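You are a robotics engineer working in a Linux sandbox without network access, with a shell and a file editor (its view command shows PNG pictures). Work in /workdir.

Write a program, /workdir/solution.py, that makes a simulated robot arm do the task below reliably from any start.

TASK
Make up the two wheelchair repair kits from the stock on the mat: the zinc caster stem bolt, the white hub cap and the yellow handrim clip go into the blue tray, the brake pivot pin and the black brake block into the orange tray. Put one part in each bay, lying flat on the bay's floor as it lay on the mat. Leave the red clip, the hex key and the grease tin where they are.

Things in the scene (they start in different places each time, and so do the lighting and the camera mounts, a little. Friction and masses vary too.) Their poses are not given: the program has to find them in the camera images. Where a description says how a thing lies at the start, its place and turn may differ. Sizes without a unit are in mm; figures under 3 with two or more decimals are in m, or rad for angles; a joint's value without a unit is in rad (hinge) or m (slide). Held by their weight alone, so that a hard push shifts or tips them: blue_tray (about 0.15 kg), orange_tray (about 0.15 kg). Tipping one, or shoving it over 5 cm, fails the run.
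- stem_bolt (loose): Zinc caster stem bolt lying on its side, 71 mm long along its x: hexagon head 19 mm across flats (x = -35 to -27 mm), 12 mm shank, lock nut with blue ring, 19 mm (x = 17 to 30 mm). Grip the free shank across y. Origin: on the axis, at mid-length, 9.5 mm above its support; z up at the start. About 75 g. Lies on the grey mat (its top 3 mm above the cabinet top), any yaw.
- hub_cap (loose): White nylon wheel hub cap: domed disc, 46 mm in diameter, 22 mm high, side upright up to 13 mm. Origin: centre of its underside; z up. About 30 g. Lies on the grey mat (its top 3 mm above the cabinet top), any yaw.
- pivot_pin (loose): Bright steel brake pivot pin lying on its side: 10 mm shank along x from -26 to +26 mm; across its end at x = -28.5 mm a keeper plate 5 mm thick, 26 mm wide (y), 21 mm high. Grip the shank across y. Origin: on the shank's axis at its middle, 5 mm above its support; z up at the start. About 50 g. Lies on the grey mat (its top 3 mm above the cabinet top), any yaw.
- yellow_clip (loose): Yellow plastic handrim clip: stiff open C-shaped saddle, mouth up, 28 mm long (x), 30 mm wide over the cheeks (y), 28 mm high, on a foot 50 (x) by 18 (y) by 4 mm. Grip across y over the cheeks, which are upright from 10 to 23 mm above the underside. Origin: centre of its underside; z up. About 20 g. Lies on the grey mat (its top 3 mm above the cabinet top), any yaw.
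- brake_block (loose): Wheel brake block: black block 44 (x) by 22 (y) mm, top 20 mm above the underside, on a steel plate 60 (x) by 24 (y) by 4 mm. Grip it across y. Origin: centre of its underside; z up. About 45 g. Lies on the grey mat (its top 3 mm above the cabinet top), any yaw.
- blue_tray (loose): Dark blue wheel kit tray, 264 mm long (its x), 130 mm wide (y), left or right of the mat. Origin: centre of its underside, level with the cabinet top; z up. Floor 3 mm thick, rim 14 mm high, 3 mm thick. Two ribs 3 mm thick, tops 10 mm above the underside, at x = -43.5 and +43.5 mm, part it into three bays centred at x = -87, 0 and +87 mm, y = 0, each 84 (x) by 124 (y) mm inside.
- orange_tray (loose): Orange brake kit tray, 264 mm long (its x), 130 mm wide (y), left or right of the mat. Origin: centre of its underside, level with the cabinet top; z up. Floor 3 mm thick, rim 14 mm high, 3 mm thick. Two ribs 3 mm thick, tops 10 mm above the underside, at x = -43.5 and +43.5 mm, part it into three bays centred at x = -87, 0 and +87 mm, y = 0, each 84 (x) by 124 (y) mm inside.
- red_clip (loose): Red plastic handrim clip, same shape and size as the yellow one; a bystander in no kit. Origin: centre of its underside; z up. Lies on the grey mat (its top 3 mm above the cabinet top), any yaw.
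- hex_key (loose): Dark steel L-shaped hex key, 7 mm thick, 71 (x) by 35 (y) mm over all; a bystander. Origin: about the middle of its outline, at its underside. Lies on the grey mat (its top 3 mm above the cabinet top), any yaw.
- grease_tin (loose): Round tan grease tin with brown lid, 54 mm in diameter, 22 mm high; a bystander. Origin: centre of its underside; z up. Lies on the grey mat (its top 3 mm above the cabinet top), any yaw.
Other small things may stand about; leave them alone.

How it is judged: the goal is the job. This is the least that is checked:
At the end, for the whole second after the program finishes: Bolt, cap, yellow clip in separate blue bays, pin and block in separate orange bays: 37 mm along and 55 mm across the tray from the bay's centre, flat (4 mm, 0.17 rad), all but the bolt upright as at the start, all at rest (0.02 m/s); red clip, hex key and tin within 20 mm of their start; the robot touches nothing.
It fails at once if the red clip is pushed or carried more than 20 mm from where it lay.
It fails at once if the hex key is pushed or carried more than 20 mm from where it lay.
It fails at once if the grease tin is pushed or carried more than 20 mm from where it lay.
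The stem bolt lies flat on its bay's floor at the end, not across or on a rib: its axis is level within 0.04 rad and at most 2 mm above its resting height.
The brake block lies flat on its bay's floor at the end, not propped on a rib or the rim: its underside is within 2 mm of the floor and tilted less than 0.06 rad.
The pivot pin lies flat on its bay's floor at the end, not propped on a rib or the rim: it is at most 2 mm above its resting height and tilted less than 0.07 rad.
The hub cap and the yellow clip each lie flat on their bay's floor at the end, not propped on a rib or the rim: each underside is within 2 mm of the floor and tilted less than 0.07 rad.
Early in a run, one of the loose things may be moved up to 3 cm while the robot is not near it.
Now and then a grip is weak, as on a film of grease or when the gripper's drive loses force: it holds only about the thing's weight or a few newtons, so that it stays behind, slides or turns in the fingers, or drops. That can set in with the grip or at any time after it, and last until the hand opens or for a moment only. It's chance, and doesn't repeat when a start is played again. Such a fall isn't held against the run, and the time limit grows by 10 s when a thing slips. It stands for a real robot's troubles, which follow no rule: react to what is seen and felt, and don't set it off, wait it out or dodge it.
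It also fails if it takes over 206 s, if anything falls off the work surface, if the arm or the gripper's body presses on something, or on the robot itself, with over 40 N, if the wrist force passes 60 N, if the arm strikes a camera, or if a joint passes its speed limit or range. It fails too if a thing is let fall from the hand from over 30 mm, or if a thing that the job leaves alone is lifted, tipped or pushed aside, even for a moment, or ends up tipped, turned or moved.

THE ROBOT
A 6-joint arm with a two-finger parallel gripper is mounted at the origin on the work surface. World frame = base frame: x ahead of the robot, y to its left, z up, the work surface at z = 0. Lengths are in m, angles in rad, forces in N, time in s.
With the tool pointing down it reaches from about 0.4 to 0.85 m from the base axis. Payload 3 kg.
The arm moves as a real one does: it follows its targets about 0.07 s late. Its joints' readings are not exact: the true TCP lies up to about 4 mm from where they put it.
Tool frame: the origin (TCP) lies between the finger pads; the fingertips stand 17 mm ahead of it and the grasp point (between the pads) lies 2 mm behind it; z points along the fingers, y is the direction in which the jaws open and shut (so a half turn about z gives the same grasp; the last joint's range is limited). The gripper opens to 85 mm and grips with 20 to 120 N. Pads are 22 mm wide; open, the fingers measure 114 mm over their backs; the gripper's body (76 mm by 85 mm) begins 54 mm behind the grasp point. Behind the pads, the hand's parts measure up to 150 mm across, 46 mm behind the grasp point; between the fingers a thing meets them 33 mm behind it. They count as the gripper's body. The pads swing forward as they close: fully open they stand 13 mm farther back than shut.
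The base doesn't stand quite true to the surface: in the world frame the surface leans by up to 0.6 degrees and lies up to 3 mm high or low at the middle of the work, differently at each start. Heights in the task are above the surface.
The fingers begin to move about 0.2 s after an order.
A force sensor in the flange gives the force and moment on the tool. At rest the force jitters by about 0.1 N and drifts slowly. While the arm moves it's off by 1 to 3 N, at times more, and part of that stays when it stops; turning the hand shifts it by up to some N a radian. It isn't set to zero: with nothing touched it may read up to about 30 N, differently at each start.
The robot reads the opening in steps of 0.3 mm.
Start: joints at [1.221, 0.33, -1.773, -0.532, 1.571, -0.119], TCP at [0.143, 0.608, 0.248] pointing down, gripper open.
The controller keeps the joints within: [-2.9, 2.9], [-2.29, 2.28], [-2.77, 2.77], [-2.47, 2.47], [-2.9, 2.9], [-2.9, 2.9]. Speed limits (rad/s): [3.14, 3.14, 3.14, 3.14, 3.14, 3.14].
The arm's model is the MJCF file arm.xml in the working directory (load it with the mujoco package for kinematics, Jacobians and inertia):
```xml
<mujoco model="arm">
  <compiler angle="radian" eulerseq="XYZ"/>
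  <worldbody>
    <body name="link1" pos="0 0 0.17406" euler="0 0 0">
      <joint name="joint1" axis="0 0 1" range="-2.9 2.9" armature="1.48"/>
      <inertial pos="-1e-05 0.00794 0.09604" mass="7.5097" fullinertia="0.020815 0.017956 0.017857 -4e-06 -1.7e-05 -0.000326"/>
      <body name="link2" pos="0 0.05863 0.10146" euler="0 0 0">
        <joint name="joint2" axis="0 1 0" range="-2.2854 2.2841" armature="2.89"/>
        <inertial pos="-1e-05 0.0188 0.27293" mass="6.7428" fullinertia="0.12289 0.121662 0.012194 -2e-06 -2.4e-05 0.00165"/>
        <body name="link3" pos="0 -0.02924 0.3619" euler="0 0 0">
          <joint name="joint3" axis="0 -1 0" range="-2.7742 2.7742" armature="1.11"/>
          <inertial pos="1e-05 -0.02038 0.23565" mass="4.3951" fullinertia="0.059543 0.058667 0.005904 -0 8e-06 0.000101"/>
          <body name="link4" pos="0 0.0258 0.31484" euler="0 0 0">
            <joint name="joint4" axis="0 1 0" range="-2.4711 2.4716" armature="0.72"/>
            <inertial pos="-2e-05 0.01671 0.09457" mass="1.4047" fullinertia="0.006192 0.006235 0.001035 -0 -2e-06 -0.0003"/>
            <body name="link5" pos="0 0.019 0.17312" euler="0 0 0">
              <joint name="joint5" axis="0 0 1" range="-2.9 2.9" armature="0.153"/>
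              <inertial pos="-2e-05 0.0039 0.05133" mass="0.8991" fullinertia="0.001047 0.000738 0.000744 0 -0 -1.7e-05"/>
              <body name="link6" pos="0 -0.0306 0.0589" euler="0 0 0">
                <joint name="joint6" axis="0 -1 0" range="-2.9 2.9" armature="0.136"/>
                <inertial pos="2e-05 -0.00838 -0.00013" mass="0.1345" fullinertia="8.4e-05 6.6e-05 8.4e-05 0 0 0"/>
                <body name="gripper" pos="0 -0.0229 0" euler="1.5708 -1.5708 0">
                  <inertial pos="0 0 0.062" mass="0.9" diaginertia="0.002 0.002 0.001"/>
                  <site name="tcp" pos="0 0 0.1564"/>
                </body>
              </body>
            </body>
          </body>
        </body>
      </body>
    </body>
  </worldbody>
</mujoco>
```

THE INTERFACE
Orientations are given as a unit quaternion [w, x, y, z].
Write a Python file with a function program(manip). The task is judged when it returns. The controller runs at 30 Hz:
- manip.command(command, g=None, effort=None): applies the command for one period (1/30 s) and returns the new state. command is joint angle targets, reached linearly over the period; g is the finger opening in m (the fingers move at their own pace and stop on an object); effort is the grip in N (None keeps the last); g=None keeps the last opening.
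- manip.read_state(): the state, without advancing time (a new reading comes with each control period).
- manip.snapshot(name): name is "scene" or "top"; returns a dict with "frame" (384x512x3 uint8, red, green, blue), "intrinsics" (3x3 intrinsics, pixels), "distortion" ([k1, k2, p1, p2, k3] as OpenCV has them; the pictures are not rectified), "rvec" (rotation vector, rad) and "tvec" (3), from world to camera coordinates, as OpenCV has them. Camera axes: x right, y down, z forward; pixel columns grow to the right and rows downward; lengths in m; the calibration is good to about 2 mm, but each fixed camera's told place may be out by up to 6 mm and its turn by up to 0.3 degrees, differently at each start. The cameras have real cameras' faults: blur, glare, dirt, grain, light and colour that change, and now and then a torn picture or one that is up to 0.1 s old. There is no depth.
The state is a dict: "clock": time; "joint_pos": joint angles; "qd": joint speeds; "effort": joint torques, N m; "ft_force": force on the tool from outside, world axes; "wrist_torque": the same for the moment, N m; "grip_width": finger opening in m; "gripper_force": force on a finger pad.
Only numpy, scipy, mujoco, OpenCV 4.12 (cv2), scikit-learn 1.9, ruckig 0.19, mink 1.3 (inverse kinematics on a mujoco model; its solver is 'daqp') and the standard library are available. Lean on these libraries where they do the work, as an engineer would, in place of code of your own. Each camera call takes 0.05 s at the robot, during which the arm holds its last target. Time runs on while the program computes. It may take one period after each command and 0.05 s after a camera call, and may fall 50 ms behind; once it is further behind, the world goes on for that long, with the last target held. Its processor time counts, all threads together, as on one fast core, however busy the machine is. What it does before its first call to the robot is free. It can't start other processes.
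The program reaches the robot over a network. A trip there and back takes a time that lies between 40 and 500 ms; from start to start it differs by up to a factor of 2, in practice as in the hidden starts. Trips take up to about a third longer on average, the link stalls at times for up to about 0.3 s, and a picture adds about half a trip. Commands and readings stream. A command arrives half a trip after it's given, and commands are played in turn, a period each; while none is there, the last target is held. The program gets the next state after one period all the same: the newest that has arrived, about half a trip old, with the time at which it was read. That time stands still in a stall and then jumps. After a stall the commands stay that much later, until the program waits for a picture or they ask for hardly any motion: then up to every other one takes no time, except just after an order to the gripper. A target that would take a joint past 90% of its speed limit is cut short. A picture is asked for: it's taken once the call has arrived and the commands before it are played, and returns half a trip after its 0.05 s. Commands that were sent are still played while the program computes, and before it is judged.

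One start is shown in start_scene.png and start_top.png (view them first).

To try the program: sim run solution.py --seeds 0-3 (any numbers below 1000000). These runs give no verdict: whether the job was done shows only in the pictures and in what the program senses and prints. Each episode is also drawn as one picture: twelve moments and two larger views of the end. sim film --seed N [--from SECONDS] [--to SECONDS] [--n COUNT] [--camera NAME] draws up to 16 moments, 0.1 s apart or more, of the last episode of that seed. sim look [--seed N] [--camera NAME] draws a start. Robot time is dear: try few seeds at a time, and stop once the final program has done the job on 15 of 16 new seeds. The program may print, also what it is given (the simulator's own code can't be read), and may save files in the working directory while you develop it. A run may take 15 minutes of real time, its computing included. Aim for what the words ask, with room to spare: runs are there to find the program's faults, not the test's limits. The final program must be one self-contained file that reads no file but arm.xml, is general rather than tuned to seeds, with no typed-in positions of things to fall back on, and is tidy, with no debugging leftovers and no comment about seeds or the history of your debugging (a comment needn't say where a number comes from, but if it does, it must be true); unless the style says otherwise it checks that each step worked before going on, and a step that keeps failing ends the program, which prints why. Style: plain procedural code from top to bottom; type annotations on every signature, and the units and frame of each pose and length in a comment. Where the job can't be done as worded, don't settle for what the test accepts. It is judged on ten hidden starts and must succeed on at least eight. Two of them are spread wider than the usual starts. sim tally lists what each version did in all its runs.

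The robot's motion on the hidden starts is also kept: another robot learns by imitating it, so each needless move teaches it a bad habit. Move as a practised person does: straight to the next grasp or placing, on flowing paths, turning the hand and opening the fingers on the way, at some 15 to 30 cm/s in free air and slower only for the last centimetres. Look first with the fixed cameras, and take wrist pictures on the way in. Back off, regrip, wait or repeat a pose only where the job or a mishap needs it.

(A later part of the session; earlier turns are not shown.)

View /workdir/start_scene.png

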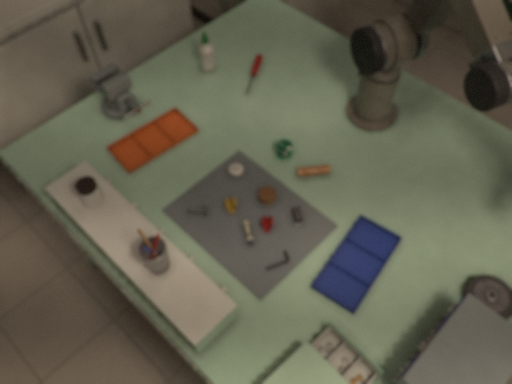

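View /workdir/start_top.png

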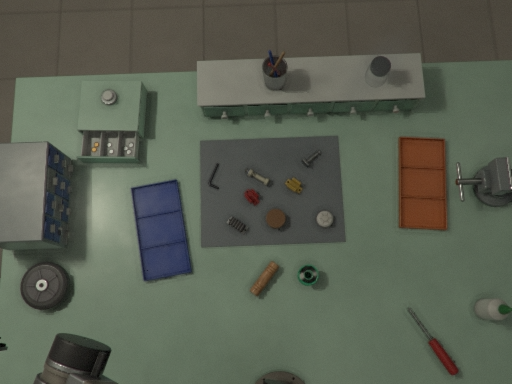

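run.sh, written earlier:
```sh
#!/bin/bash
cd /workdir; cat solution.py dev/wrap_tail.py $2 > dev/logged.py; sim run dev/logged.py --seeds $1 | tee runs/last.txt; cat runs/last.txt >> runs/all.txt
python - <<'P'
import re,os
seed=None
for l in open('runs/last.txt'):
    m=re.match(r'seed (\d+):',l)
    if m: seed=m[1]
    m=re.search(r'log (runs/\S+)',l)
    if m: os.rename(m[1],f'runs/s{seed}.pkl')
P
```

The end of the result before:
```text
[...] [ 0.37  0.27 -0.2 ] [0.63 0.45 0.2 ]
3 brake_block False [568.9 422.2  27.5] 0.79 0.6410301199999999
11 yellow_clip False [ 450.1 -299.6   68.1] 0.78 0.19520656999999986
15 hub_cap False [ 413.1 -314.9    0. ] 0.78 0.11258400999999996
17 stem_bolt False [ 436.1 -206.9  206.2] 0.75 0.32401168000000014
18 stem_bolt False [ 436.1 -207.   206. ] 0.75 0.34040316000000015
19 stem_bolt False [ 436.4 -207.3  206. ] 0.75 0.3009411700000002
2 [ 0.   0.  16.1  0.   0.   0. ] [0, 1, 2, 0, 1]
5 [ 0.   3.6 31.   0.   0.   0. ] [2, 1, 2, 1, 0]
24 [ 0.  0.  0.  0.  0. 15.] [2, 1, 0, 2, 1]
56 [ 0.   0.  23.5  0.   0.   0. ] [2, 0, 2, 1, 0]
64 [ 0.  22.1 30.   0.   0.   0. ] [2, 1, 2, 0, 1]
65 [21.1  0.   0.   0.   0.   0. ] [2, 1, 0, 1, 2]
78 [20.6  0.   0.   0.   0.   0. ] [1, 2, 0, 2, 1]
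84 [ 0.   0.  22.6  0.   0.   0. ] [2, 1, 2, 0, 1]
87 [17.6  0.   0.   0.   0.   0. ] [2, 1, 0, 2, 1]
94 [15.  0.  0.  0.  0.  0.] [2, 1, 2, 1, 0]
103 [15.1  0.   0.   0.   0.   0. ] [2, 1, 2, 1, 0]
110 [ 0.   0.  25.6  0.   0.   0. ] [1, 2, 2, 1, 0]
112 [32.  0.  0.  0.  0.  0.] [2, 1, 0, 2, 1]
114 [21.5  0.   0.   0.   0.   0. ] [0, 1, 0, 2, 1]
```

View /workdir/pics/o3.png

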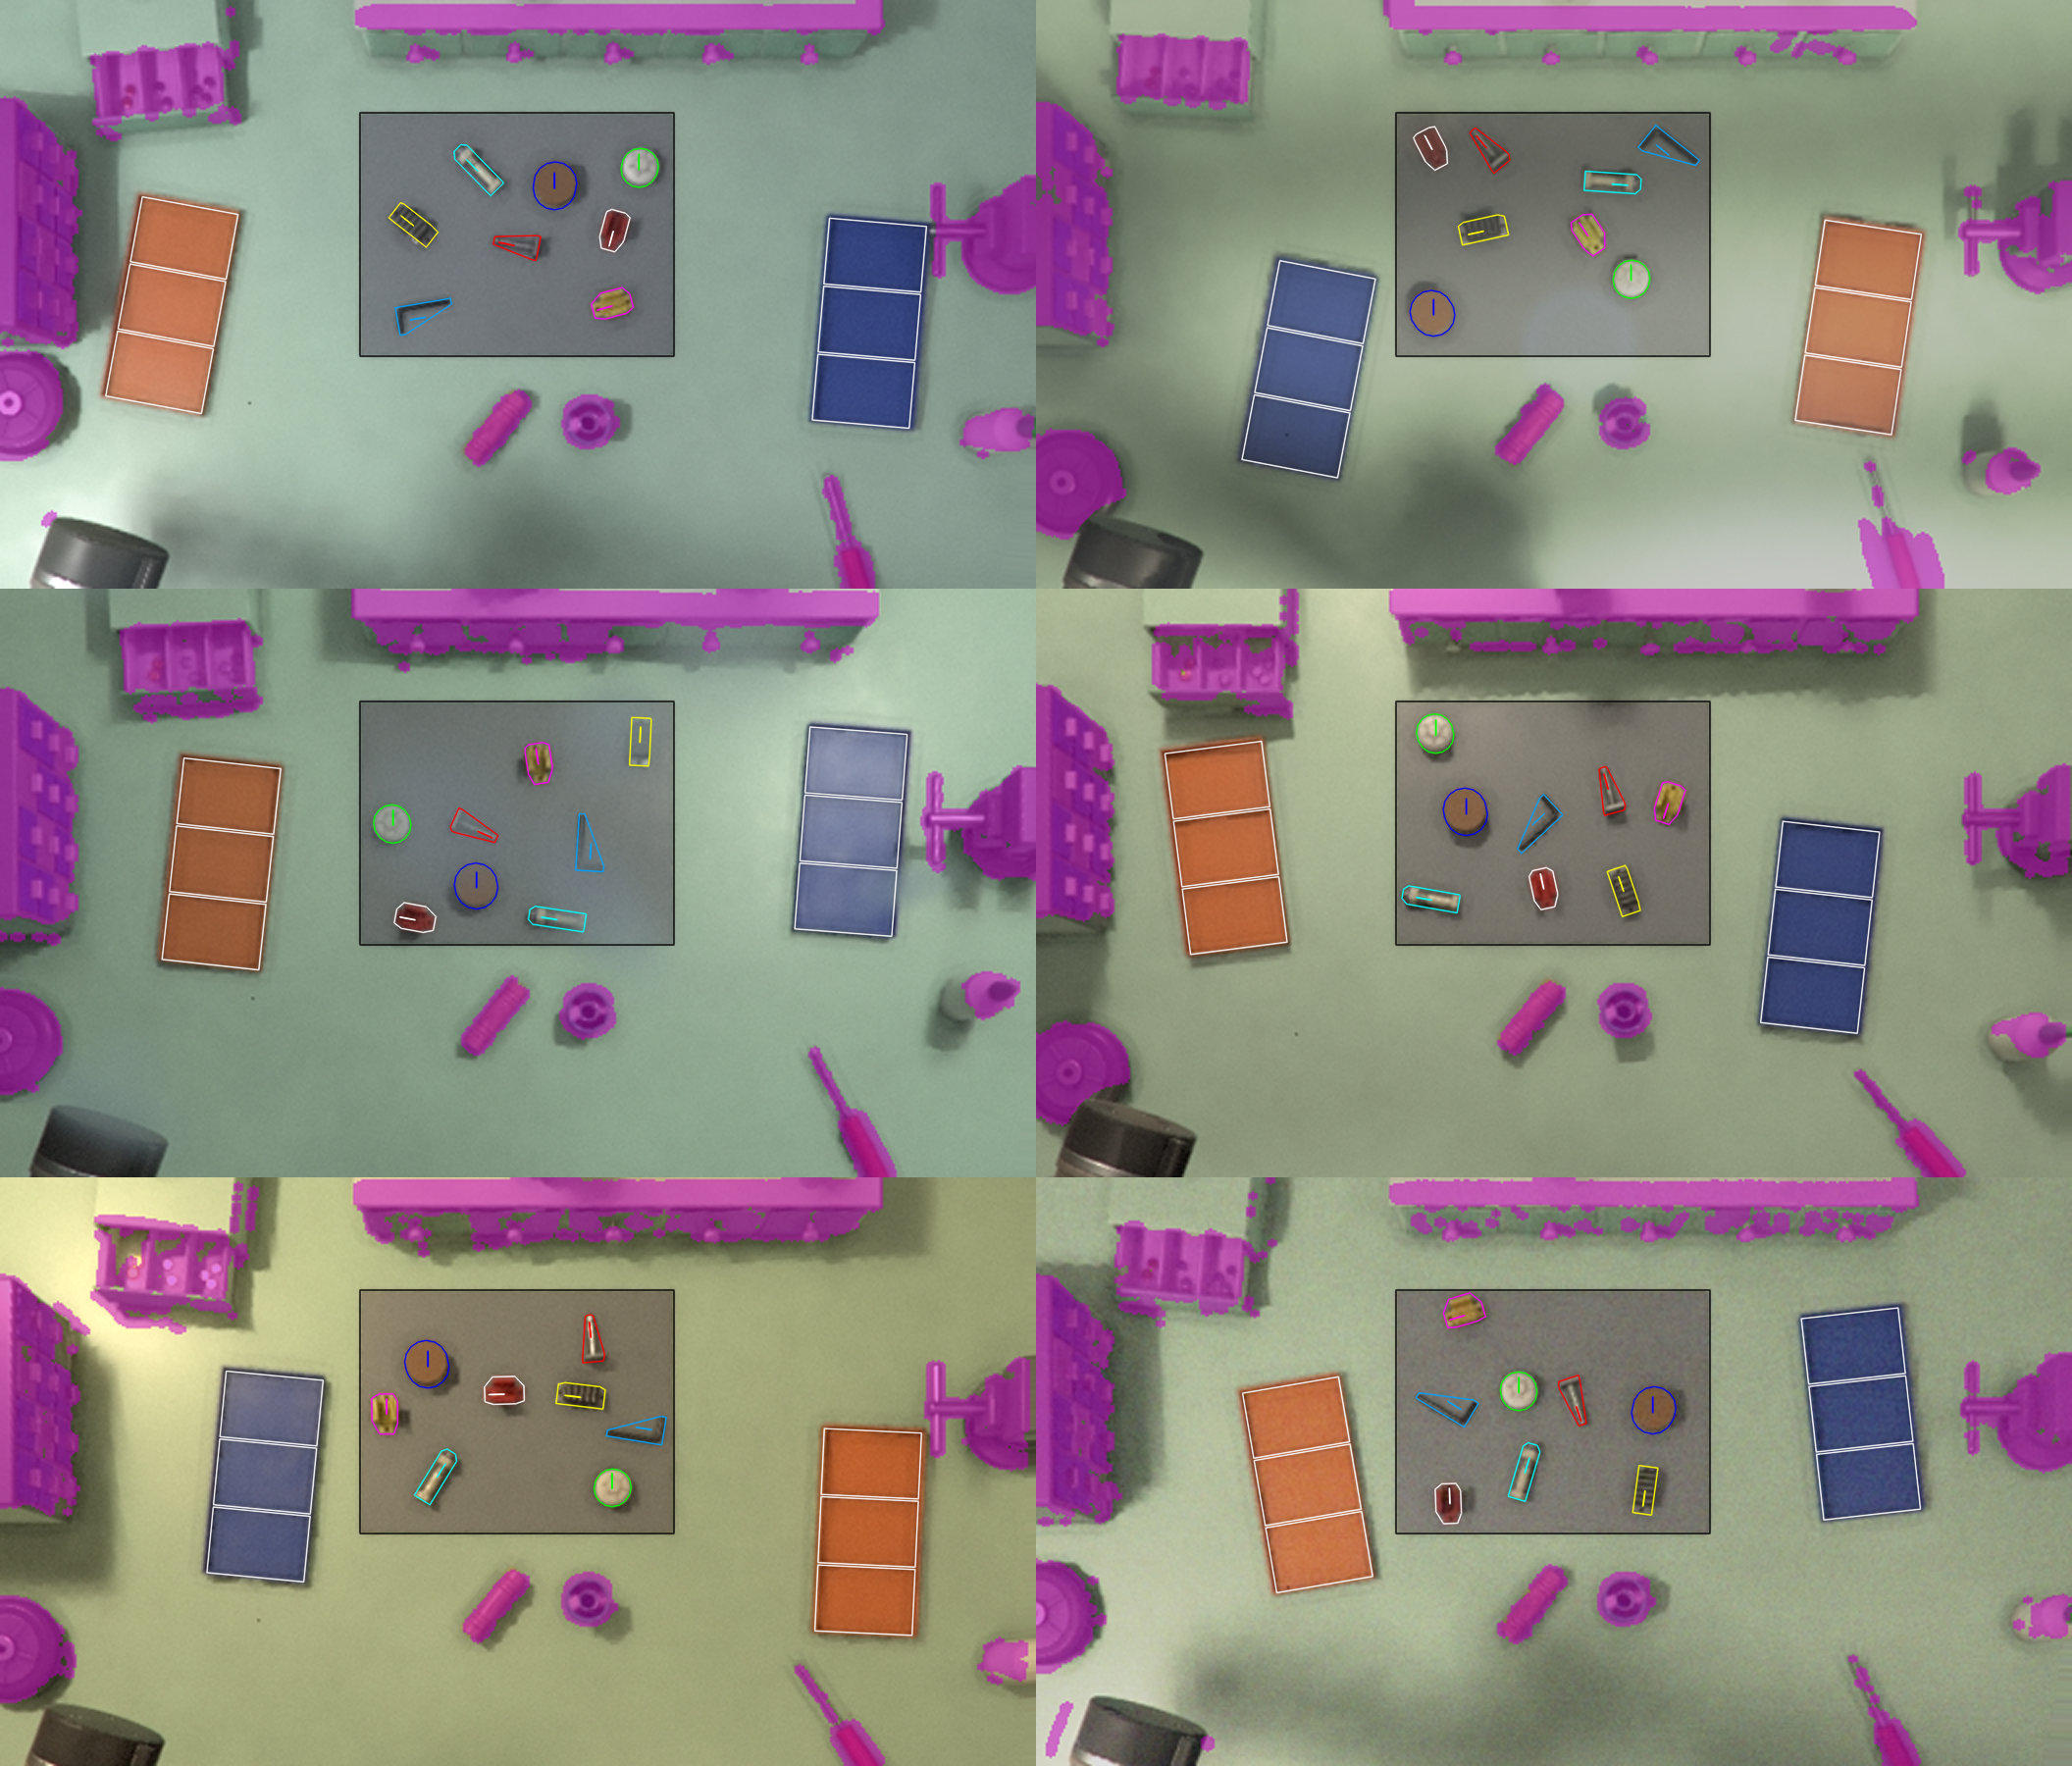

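```bash
cd /workdir && wc -l solution.py && sed -n 1,400p solution.py
```

```bash
cd /workdir && sed -n 400,800p solution.py
```

```bash
cd /workdir && sed -n 800,1200p solution.py; cat dev/run.sh; cat dev/rep.py
```

```text
1132 solution.py
"""Make up the two wheelchair repair kits from the parts on the mat.

Each top-camera picture is rectified onto the plane of the mat (the plan), where the things'
shapes are fitted to it. The round cap on the wrist, seen in the same pictures, ties the camera
to the arm. The height of the surface is felt for until it is known well enough.

Units are m, rad, N and s unless a comment says otherwise. There are two frames, both with z up:
  base frame: where the joint readings put the hand;
  map frame:  where the top camera's calibration puts things (some mm off the base frame).
A flat pose is [x, y, yaw]. A hand pose is [x, y, z, yaw] of the TCP with the tool pointing down;
its yaw is the heading of the tool's x axis, so the jaws close across it.
"""
from dataclasses import dataclass, field
from typing import Any

import cv2
import mink
import mujoco
import numpy as np
from ruckig import InputParameter, Ruckig, Trajectory
from scipy.optimize import least_squares, linear_sum_assignment
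from scipy.signal import fftconvolve
from scipy.special import expit

cv2.setNumThreads(1)
Array = np.ndarray

# ---------------------------------------------------------------------------- the job


@dataclass(frozen=True)
class Part:
    tray: str
    width: float    # m, between the pads when held
    along: float    # m, grasp point along the part's own x
    tips: float     # m, fingertips above the part's underside when held
    slack: float    # m, by how much the fingertips may miss that height
    give: float     # m, how far it may safely be pressed past the floor when set down
    span: float     # m, how far part or fingers reach across the tray from the part's origin


# In the preferred order: the block can be taken before any height is known, and setting it down
# shows how the surface leans; feeling for the mat at the thin pin then serves all the rest.
PARTS = {
    "brake_block": Part("orange", 0.022, 0.0, 0.0090, 0.0078, 0.0020, 0.030),
    "pivot_pin": Part("orange", 0.010, -0.008, 0.0025, 0.0012, 0.0009, 0.031),
    "yellow_clip": Part("blue", 0.030, 0.0, 0.0100, 0.0080, 0.0020, 0.025),
    "hub_cap": Part("blue", 0.046, 0.0, 0.0050, 0.0046, 0.0015, 0.045),
    "stem_bolt": Part("blue", 0.012, -0.003, 0.0042, 0.0042, 0.0015, 0.036),
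}
FLOOR = 0.003                       # m above the table: top of the mat and of the trays' floors
RIB, RIM = 0.010, 0.014             # m above the table
BAYS = (-0.087, 0.0, 0.087)         # m, bay centres along the tray's x
BAY_HALF = np.array([0.042, 0.062])     # m, tray frame
TRAY_HALF = np.array([0.132, 0.065])    # m, tray frame
CLUTTER_HEIGHT = 0.055              # m, allowed for any unknown thing on the way
EARLY = 12.0                        # s, until then one thing may still be shifted by someone else
TRIES = 4                           # per part

# ---------------------------------------------------------------------------- the robot

PERIOD = 1 / 30                     # s
GRIP = 20.0                         # N
PAD_HALF, FINGER = 0.011, 0.0145    # m: half a pad's width, a finger's thickness
INNER_REACH = 0.41                  # m from the base axis
WRIST_RANGE = 2.7                   # rad, used of the last joint's range
MARK_RADIUS = 0.031                 # m, of the round cap on the wrist
MARK_OUT, MARK_UP = 0.0018, 0.268   # m, its centre from the TCP: away from the base axis, and up
TRAVEL = (0.28, 0.9, 5.0)           # m/s, m/s2, m/s3
RISE = (0.20, 1.0, 7.0)             # m/s, m/s2, m/s3
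SINK = (0.15, 0.45, 2.5)            # m/s, m/s2, m/s3
TURN = (1.6, 5.0, 30.0)             # rad/s, rad/s2, rad/s3
GIVE = 0.0009                       # m the bare fingertips may be pressed past a surface (about 35 N)
CREEP = 2.6                         # 1/s: speed while feeling for a surface, per m of give
BLIND = 0.0045                      # m of doubt in the floor's height up to which it is not felt for
TOUCH = 4.5                         # N
# The arm's outline as capsules: body, both ends (m, body frame), radius (m).
ARM_OUTLINE = (
    ("link2", (0, 0.03, 0), (0, 0.03, 0.36), 0.075),
    ("link3", (0, -0.02, 0), (0, 0.08, 0), 0.080),
    ("link3", (0, -0.03, 0), (0, -0.04, 0.31), 0.060),
    ("link4", (0, -0.10, 0), (0, 0.02, 0), 0.060),
    ("link4", (0, 0.019, 0), (0, 0.019, 0.2), 0.045),
    ("gripper", (0, 0, -0.09), (0, 0, 0.05), 0.046),
    ("gripper", (0, -0.04, 0.09), (0, 0.04, 0.09), 0.035),
    ("gripper", (0, -0.03, 0.15), (0, 0.03, 0.15), 0.028),
)

# ---------------------------------------------------------------------------- how things look


def box(x0: float, x1: float, y0: float, y1: float, z0: float, z1: float) -> Array:
    """Corners (m) of a box given in mm."""
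    return np.array([(x, y, z) for x in (x0, x1) for y in (y0, y1) for z in (z0, z1)]) / 1000


def disc(radius: float, z0: float, z1: float) -> Array:
    """Rim points (m) of an upright cylinder given in mm."""
    turns = np.linspace(0, 2 * np.pi, 16, endpoint=False)
    return np.array([(radius * np.cos(a), radius * np.sin(a), z) for a in turns for z in (z0, z1)]) / 1000


def clip_look(lips: tuple, saddle: tuple, foot: tuple) -> list:
    return [(lips, [box(-14, 14, -15, -9, 22, 28), box(-14, 14, 9, 15, 22, 28)]),
            (saddle, [box(-14, 14, -15, 15, 10, 23)]),
            ((-0.4, -0.5, -0.6), [box(-22, -18, -2, 2, 4, 4), box(18, 22, -2, 2, 4, 4)]),
            (foot, [box(-25, 25, -9, 9, 0, 4)])]


# Layers from the top down: (usual RGB relative to the mat's, less 1; convex solids in the thing's
# own frame, with z from its support).
LOOKS = {
    "pivot_pin": [((0.2, 0.2, 0.2), [box(-31, -26, -13, 13, 20, 21)]),
                  ((0.24, 0.23, 0.2), [box(-26, 26, -2.5, 2.5, 9, 9)]),
                  ((-0.36, -0.38, -0.4), [box(-31, -26, -13, 13, 0, 21), box(-26, 26, -5, 5, 5, 5)])],
    "stem_bolt": [((0.4, 0.33, 0.18), [box(-35, -27, -9, 9, 12, 17), box(17, 25, -9, 9, 12, 17),
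                                       box(-27, 5, -4.5, 4.5, 12, 13)]),
                  ((0.1, 0.05, -0.05), [box(5, 17, -4, 4, 12, 13), box(30, 34, -3, 3, 12, 13)]),
                  ((-0.25, -0.27, -0.3), [box(-35, -27, -11, 11, 3, 10), box(17, 30, -11, 11, 3, 10),
                                          box(-27, 36, -6, 6, 5, 10)])],
    "hub_cap": [((0.5, 0.44, 0.37), [disc(20, 16, 17)]),
                ((0.14, 0.1, 0.06), [disc(23, 2, 13)])],
    "brake_block": [((-0.15, -0.16, -0.17), [box(x - 2.2, x + 2.2, -10, 10, 20, 20) for x in range(-16, 17, 8)]),
                    ((-0.6, -0.6, -0.6), [box(-22, 22, -11, 11, 20, 20)]),
                    ((-0.5, -0.5, -0.5), [box(-22, 22, -11, 11, 4, 20), box(-28, 28, -2, 2, 5, 5)]),
                    ((0.05, 0.05, 0.05), [box(-30, 30, -12, 12, 2, 4)])],
    "yellow_clip": clip_look((0.4, 0.24, -0.25), (0.15, 0.0, -0.5), (0.28, 0.12, -0.33)),
    "red_clip": clip_look((0.13, -0.42, -0.42), (-0.08, -0.6, -0.6), (0.03, -0.47, -0.47)),
    "grease_tin": [((0.05, -0.2, -0.38), [disc(27, 22, 22)]),
                   ((-0.2, -0.26, -0.32), [disc(27, 0, 22)])],
    "hex_key": [((-0.5, -0.5, -0.5), [box(-35.5, 35.5, -17.5, -10.5, 2, 5), box(28.5, 35.5, -17.5, 17.5, 2, 5)])],
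}
TRAY_SOLID = box(-132, 132, -65, 65, -3, 11)    # z from the plan's plane
SHADE = -0.25                       # relative darkening just around a thing
ROUND = ("hub_cap", "grease_tin")
ONE_WAY = ("pivot_pin", "stem_bolt", "hex_key")     # these look different after a half turn
FOUND = 0.33                        # least correlation for a thing to count as seen
# From RGB to brightness and two colour differences.
OPPONENT = np.array([[1 / 3, 1 / 3, 1 / 3], [1, -1, 0], [0.5, 0.5, -1]], np.float32).T

# The plan: a grid over the arm's reach in the map frame, rows along x and columns along y.
CELL = 0.0025                       # m
CORNER = np.array([0.12, -0.66])    # m, cell [0, 0]
SIZE = (300, 528)
GRID = CORNER + CELL * np.moveaxis(np.indices(SIZE), 0, -1)
HALF = 19                           # cells from a template's centre to its edge
PATCH = CELL * (np.moveaxis(np.indices((2 * HALF + 1,) * 2), 0, -1) - HALF)    # m from its centre
DETAIL = 0.010                      # m, changes wider than this count as lighting
NORMALS = np.array([(np.cos(a), np.sin(a)) for a in np.arange(16) * np.pi / 8], np.float32)

# ---------------------------------------------------------------------------- records


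class Stop(Exception):
    """A step keeps failing; the message says why."""


@dataclass
class Robot:
    manip: Any
    arm: mink.Configuration
    task: mink.FrameTask
    state: dict         # the newest reading
    joints: Array       # rad, the last target
    hand: Array         # the last target as a hand pose, base frame


@dataclass
class View:
    eye: Array          # m, the camera's place, map frame
    seen: Array         # cells in the picture that the arm does not hide
    ground: Array       # of these, the cells on plain ground: 1 mat, 2 table, 3 and 4 tray floors
    colours: Array      # RGB of each kind of ground, relative to the mat's
    detail: Array       # the plan less its local mean, in OPPONENT channels


@dataclass
class World:
    eye: Array          # m, the top camera's place, map frame
    mat: Array          # plan cells
    clutter: Array      # plan cells taken by unknown things
    trays: dict = field(default_factory=dict)       # name -> flat pose, map frame
    things: dict = field(default_factory=dict)      # name -> flat pose, map frame
    scores: dict = field(default_factory=dict)      # name -> correlation when last seen
    seen_at: dict = field(default_factory=dict)     # name -> s, when a thing or tray was last seen
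    unsure: set = field(default_factory=set)        # parts not seen since they were moved
    missing: set = field(default_factory=set)       # of these, the ones not where they should be
    shifted: bool = False                           # the thing that someone else moved has been seen
    marks: list = field(default_factory=list)       # [x, y, dx, dy] m: TCP (base), map less base
    # Kalman estimate of the weights of level_terms. The prior covers the surface's offset (m) and
    # lean (m/m) and the arm's own error; the fingertips tend to meet things about 2 mm early.
    level: Array = field(default_factory=lambda: np.array([0.0022, 0, 0, 0, 0, 0]))
    level_cov: Array = field(default_factory=lambda: np.diag([0.002, 0.0045, 0.0045, 0.003, 0.0007, 0.0007]) ** 2)


@dataclass
class Grasp:
    pose: Array         # flat pose of the hand, map frame
    along: float        # m, of the grasp point along the hand's x from the part's origin
    opening: float      # m
    room: float         # m, least gap to the part or its neighbours on the way down
    support: float      # m above the table, what the part lies on
    under: Array        # m above the table, the ground at points under the fingers


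# ---------------------------------------------------------------------------- plan geometry


def turned(yaw: float) -> Array:
    return np.array([[np.cos(yaw), -np.sin(yaw)], [np.sin(yaw), np.cos(yaw)]])


def outward(pose: Array, points: Array) -> Array:
    """Points (m) in the frame of a flat pose -> the frame that pose is given in."""
    return np.asarray(points)[..., :2] @ turned(pose[2]).T + pose[:2]


def inward(pose: Array, points: Array) -> Array:
    """The inverse of outward."""
    return (np.asarray(points)[..., :2] - pose[:2]) @ turned(pose[2])


def rectangle(half: Array) -> Array:
    """Corners (m) of a centred rectangle."""
    return half * np.array([[1, 1], [1, -1], [-1, -1], [-1, 1]])


def cells(points: Array) -> tuple[Array, Array]:
    """Rows and columns of points (m, map frame)."""
    index = np.clip(np.round((np.asarray(points)[..., :2] - CORNER) / CELL).astype(int), 0, np.array(SIZE) - 1)
    return index[..., 0], index[..., 1]


def covered(polygons: list) -> Array:
    """Cells under the convex hulls of some point sets (m, map frame)."""
    mask = np.zeros(SIZE, np.uint8)
    for points in polygons:
        fine = np.round(16 * (points - CORNER) / CELL)[:, ::-1].astype(np.int32)
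        cv2.fillConvexPoly(mask, cv2.convexHull(fine.copy()), 1, shift=4)
    return mask > 0


def around(point: Array, radius: float) -> Array:
    """Cells within a radius (m) of a point (m, map frame)."""
    row, column = cells(point)
    return cv2.circle(np.zeros(SIZE, np.uint8), (int(column), int(row)), round(radius / CELL), 1, -1) > 0


def grown(mask: Array, margin: float) -> Array:
    """A mask widened by a margin (m), or narrowed if that is negative."""
    kernel = cv2.getStructuringElement(cv2.MORPH_ELLIPSE, (2 * round(abs(margin) / CELL) + 1,) * 2)
    return (cv2.dilate if margin > 0 else cv2.erode)(mask.astype(np.uint8), kernel) > 0


def blurred(plan: Array, sigma: float) -> Array:
    """Gaussian blur; sigma in m."""
    return cv2.GaussianBlur(plan.astype(np.float32), (0, 0), sigma / CELL)


def distance_to(mask: Array) -> Array:
    """Each cell's distance (m) from the nearest cell of a mask."""
    return CELL * cv2.distanceTransform((~mask).astype(np.uint8), cv2.DIST_L2, 5)


def largest_blob(mask: Array) -> Array:
    count, labels, stats, _ = cv2.connectedComponentsWithStats(mask.astype(np.uint8))
    return labels == 1 + stats[1:, cv2.CC_STAT_AREA].argmax() if count > 1 else mask


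def solids_of(name: str) -> list:
    return [solid for _, solids in LOOKS[name] for solid in solids]


def footprint(name: str, pose: Array) -> Array:
    """Cells under a thing at a flat pose (map frame)."""
    return covered([outward(pose, solid) for solid in solids_of(name)])


def height_of(name: str) -> float:
    """m above its support, at most."""
    return max(0.022, np.vstack(solids_of(name))[:, 2].max())


def bay_pose(world: World, tray: str, bay: int) -> Array:
    """Flat pose of a bay's centre, map frame."""
    return np.r_[outward(world.trays[tray], [BAYS[bay], 0.0]), world.trays[tray][2]]


def tray_cells(world: World) -> Array:
    return covered([outward(pose, rectangle(TRAY_HALF)) for pose in world.trays.values()])


def bay_cells(world: World, tray: str, inset: float) -> Array:
    """Floors of a tray's bays, less an inset (m) along their walls."""
    return covered([outward(bay_pose(world, tray, bay), rectangle(BAY_HALF - inset)) for bay in range(3)])


def terrain(world: World) -> Array:
    """Height (m above the table) of mat and trays in each cell."""
    height = np.where(world.mat, FLOOR, 0.0)
    height[tray_cells(world)] = RIM
    for tray, pose in world.trays.items():
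        height[covered([outward(pose, rectangle(TRAY_HALF - 0.004))])] = RIB
        height[bay_cells(world, tray, 0.001)] = FLOOR
    return height


# ---------------------------------------------------------------------------- seeing


def camera_place(shot: dict) -> Array:
    """m, map frame."""
    return -cv2.Rodrigues(np.asarray(shot["rvec"], float))[0].T @ shot["tvec"]


def rectified(shot: dict, z: float) -> tuple[Array, Array]:
    """The picture on the plan's grid at height z (m, map frame), and the cells it covers."""
    turn = cv2.Rodrigues(np.asarray(shot["rvec"], float))[0]
    to_camera = np.column_stack([turn[:, 1] * CELL, turn[:, 0] * CELL, turn @ np.r_[CORNER, z] + shot["tvec"]])
    u, v = cv2.initUndistortRectifyMap(np.asarray(shot["intrinsics"]), np.asarray(shot["distortion"]),
                                       np.linalg.inv(to_camera), np.eye(3), SIZE[::-1], cv2.CV_32FC1)
    plan = cv2.remap(shot["frame"].astype(np.float32), u, v, cv2.INTER_CUBIC, borderMode=cv2.BORDER_REPLICATE)
    rows, columns = shot["frame"].shape[:2]
    return np.maximum(plan, 0) + 4, (u > 1) & (u < columns - 2) & (v > 1) & (v < rows - 2)


def arm_shadow(robot: Robot, joints: Array, eye: Array) -> Array:
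    """Discs [x, y, radius] (m, map frame) of the plan that the arm hides from the eye."""
    robot.arm.update(joints)
    discs = []
    for name, start, end, radius in ARM_OUTLINE:
        body = robot.arm.data.body(name)
        centres = body.xpos + np.linspace(start, end, 8) @ body.xmat.reshape(3, 3).T
        scale = (eye[2] / (eye[2] - centres[:, 2]))[:, None]
        discs.append(np.hstack([eye[:2] + (centres[:, :2] - eye[:2]) * scale, radius * scale]))
    return np.vstack(discs)


def hidden_cells(robot: Robot, eye: Array) -> Array:
    mask = np.zeros(SIZE, np.uint8)
    for x, y, radius in arm_shadow(robot, robot.joints, eye):
        centre = np.round((np.array([x, y]) - CORNER) / CELL)
        cv2.circle(mask, (int(centre[1]), int(centre[0])), round(radius / CELL), 1, -1)
    return mask > 0


def greenness(plan: Array) -> Array:
    light = np.log(blurred(plan, 0.003))
    return light[..., 1] - (light[..., 0] + light[..., 2]) / 2


def find_mat(plan: Array, seen: Array) -> Array:
    """Cells of the mat: the large grey rectangle on the green table ahead of the arm."""
    ahead = seen & (abs(GRID[..., 0] - 0.54) < 0.24) & (abs(GRID[..., 1]) < 0.32)
    green = greenness(plan)
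    low, high = np.percentile(green[ahead], [25, 75])
    grey = ahead & (green < (low + high) / 2) & (green > low - 0.6 * (high - low))
    warmth = blurred(np.log(plan[..., 0] / plan[..., 2]), 0.003)
    grey &= (abs(warmth - np.median(warmth[grey])) < 0.25) & (plan[..., 1] < 1.45 * np.median(plan[grey, 1]))
    blob = largest_blob(grown(grown(grey, -0.012), 0.012))
    if blob.sum() * CELL ** 2 < 0.03:
        raise Stop("the mat is not to be seen")
    centre, size, degrees = cv2.minAreaRect(GRID[blob].astype(np.float32))
    pose, half = np.r_[centre, np.radians(degrees)], np.array(size) / 2
    # Move each side to where the picture steps from the dark mat to the light table.
    light, steps, sides = np.log(plan[..., 1]), np.arange(-0.03, 0.03, 0.001), np.zeros((2, 2))
    for axis in (0, 1):
        for end, sign in enumerate((-1, 1)):
            points = np.zeros((len(steps), 60, 2))
            points[..., axis] = sign * (half[axis] + steps[:, None])
            points[..., 1 - axis] = np.linspace(-0.9, 0.9, 60) * half[1 - axis]
            profile = sampled(light, outward(pose, points))
            sides[axis, end] = sign * (half[axis] + steps[2 + np.median(profile[4:] - profile[:-4], axis=1).argmax()])
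    return covered([outward(pose, [(x, y) for x in sides[0] for y in sides[1]])])


def sampled(plan: Array, points: Array) -> Array:
    """A plan's values at a 2-D array of points (m, map frame)."""
    at = ((points - CORNER) / CELL).astype(np.float32)
    return cv2.remap(plan, at[..., 1], at[..., 0], cv2.INTER_CUBIC, borderMode=cv2.BORDER_REPLICATE)


def find_clutter(world: World, plan: Array, seen: Array) -> Array:
    """Cells that show neither table, mat nor tray."""
    green, light = greenness(plan), np.log(plan[..., 1])
    rest = seen & ~grown(world.mat | tray_cells(world), 0.0125)
    table = np.median(green[rest])
    odd = abs(green - table) / (table - np.median(green[world.mat]))
    edge = abs(blurred(light, 0.002) - blurred(light, 0.005))
    solid = grown(odd > 0.7, -0.0025) & grown(edge > 0.04, 0.02)     # glare on the table has no edges
    thin = (odd > 0.3) & (edge > 0.07)
    return grown((solid | thin) & rest, 0.005)


def outside(solid: Array, pose: Array, eye: Array, reach: Array) -> Array:
    """How far (m) points lie outside the outline that a solid at a flat pose (map frame) shows on
    the plan; reach holds the points' offsets along NORMALS in the solid's frame."""
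    outline = solid[:, :2] + (solid[:, :2] - inward(pose, eye)) * solid[:, 2:] / (eye[2] - solid[:, 2:])
    return (reach - (NORMALS @ outline.T).max(axis=1, keepdims=True).astype(np.float32)).max(axis=0)
```

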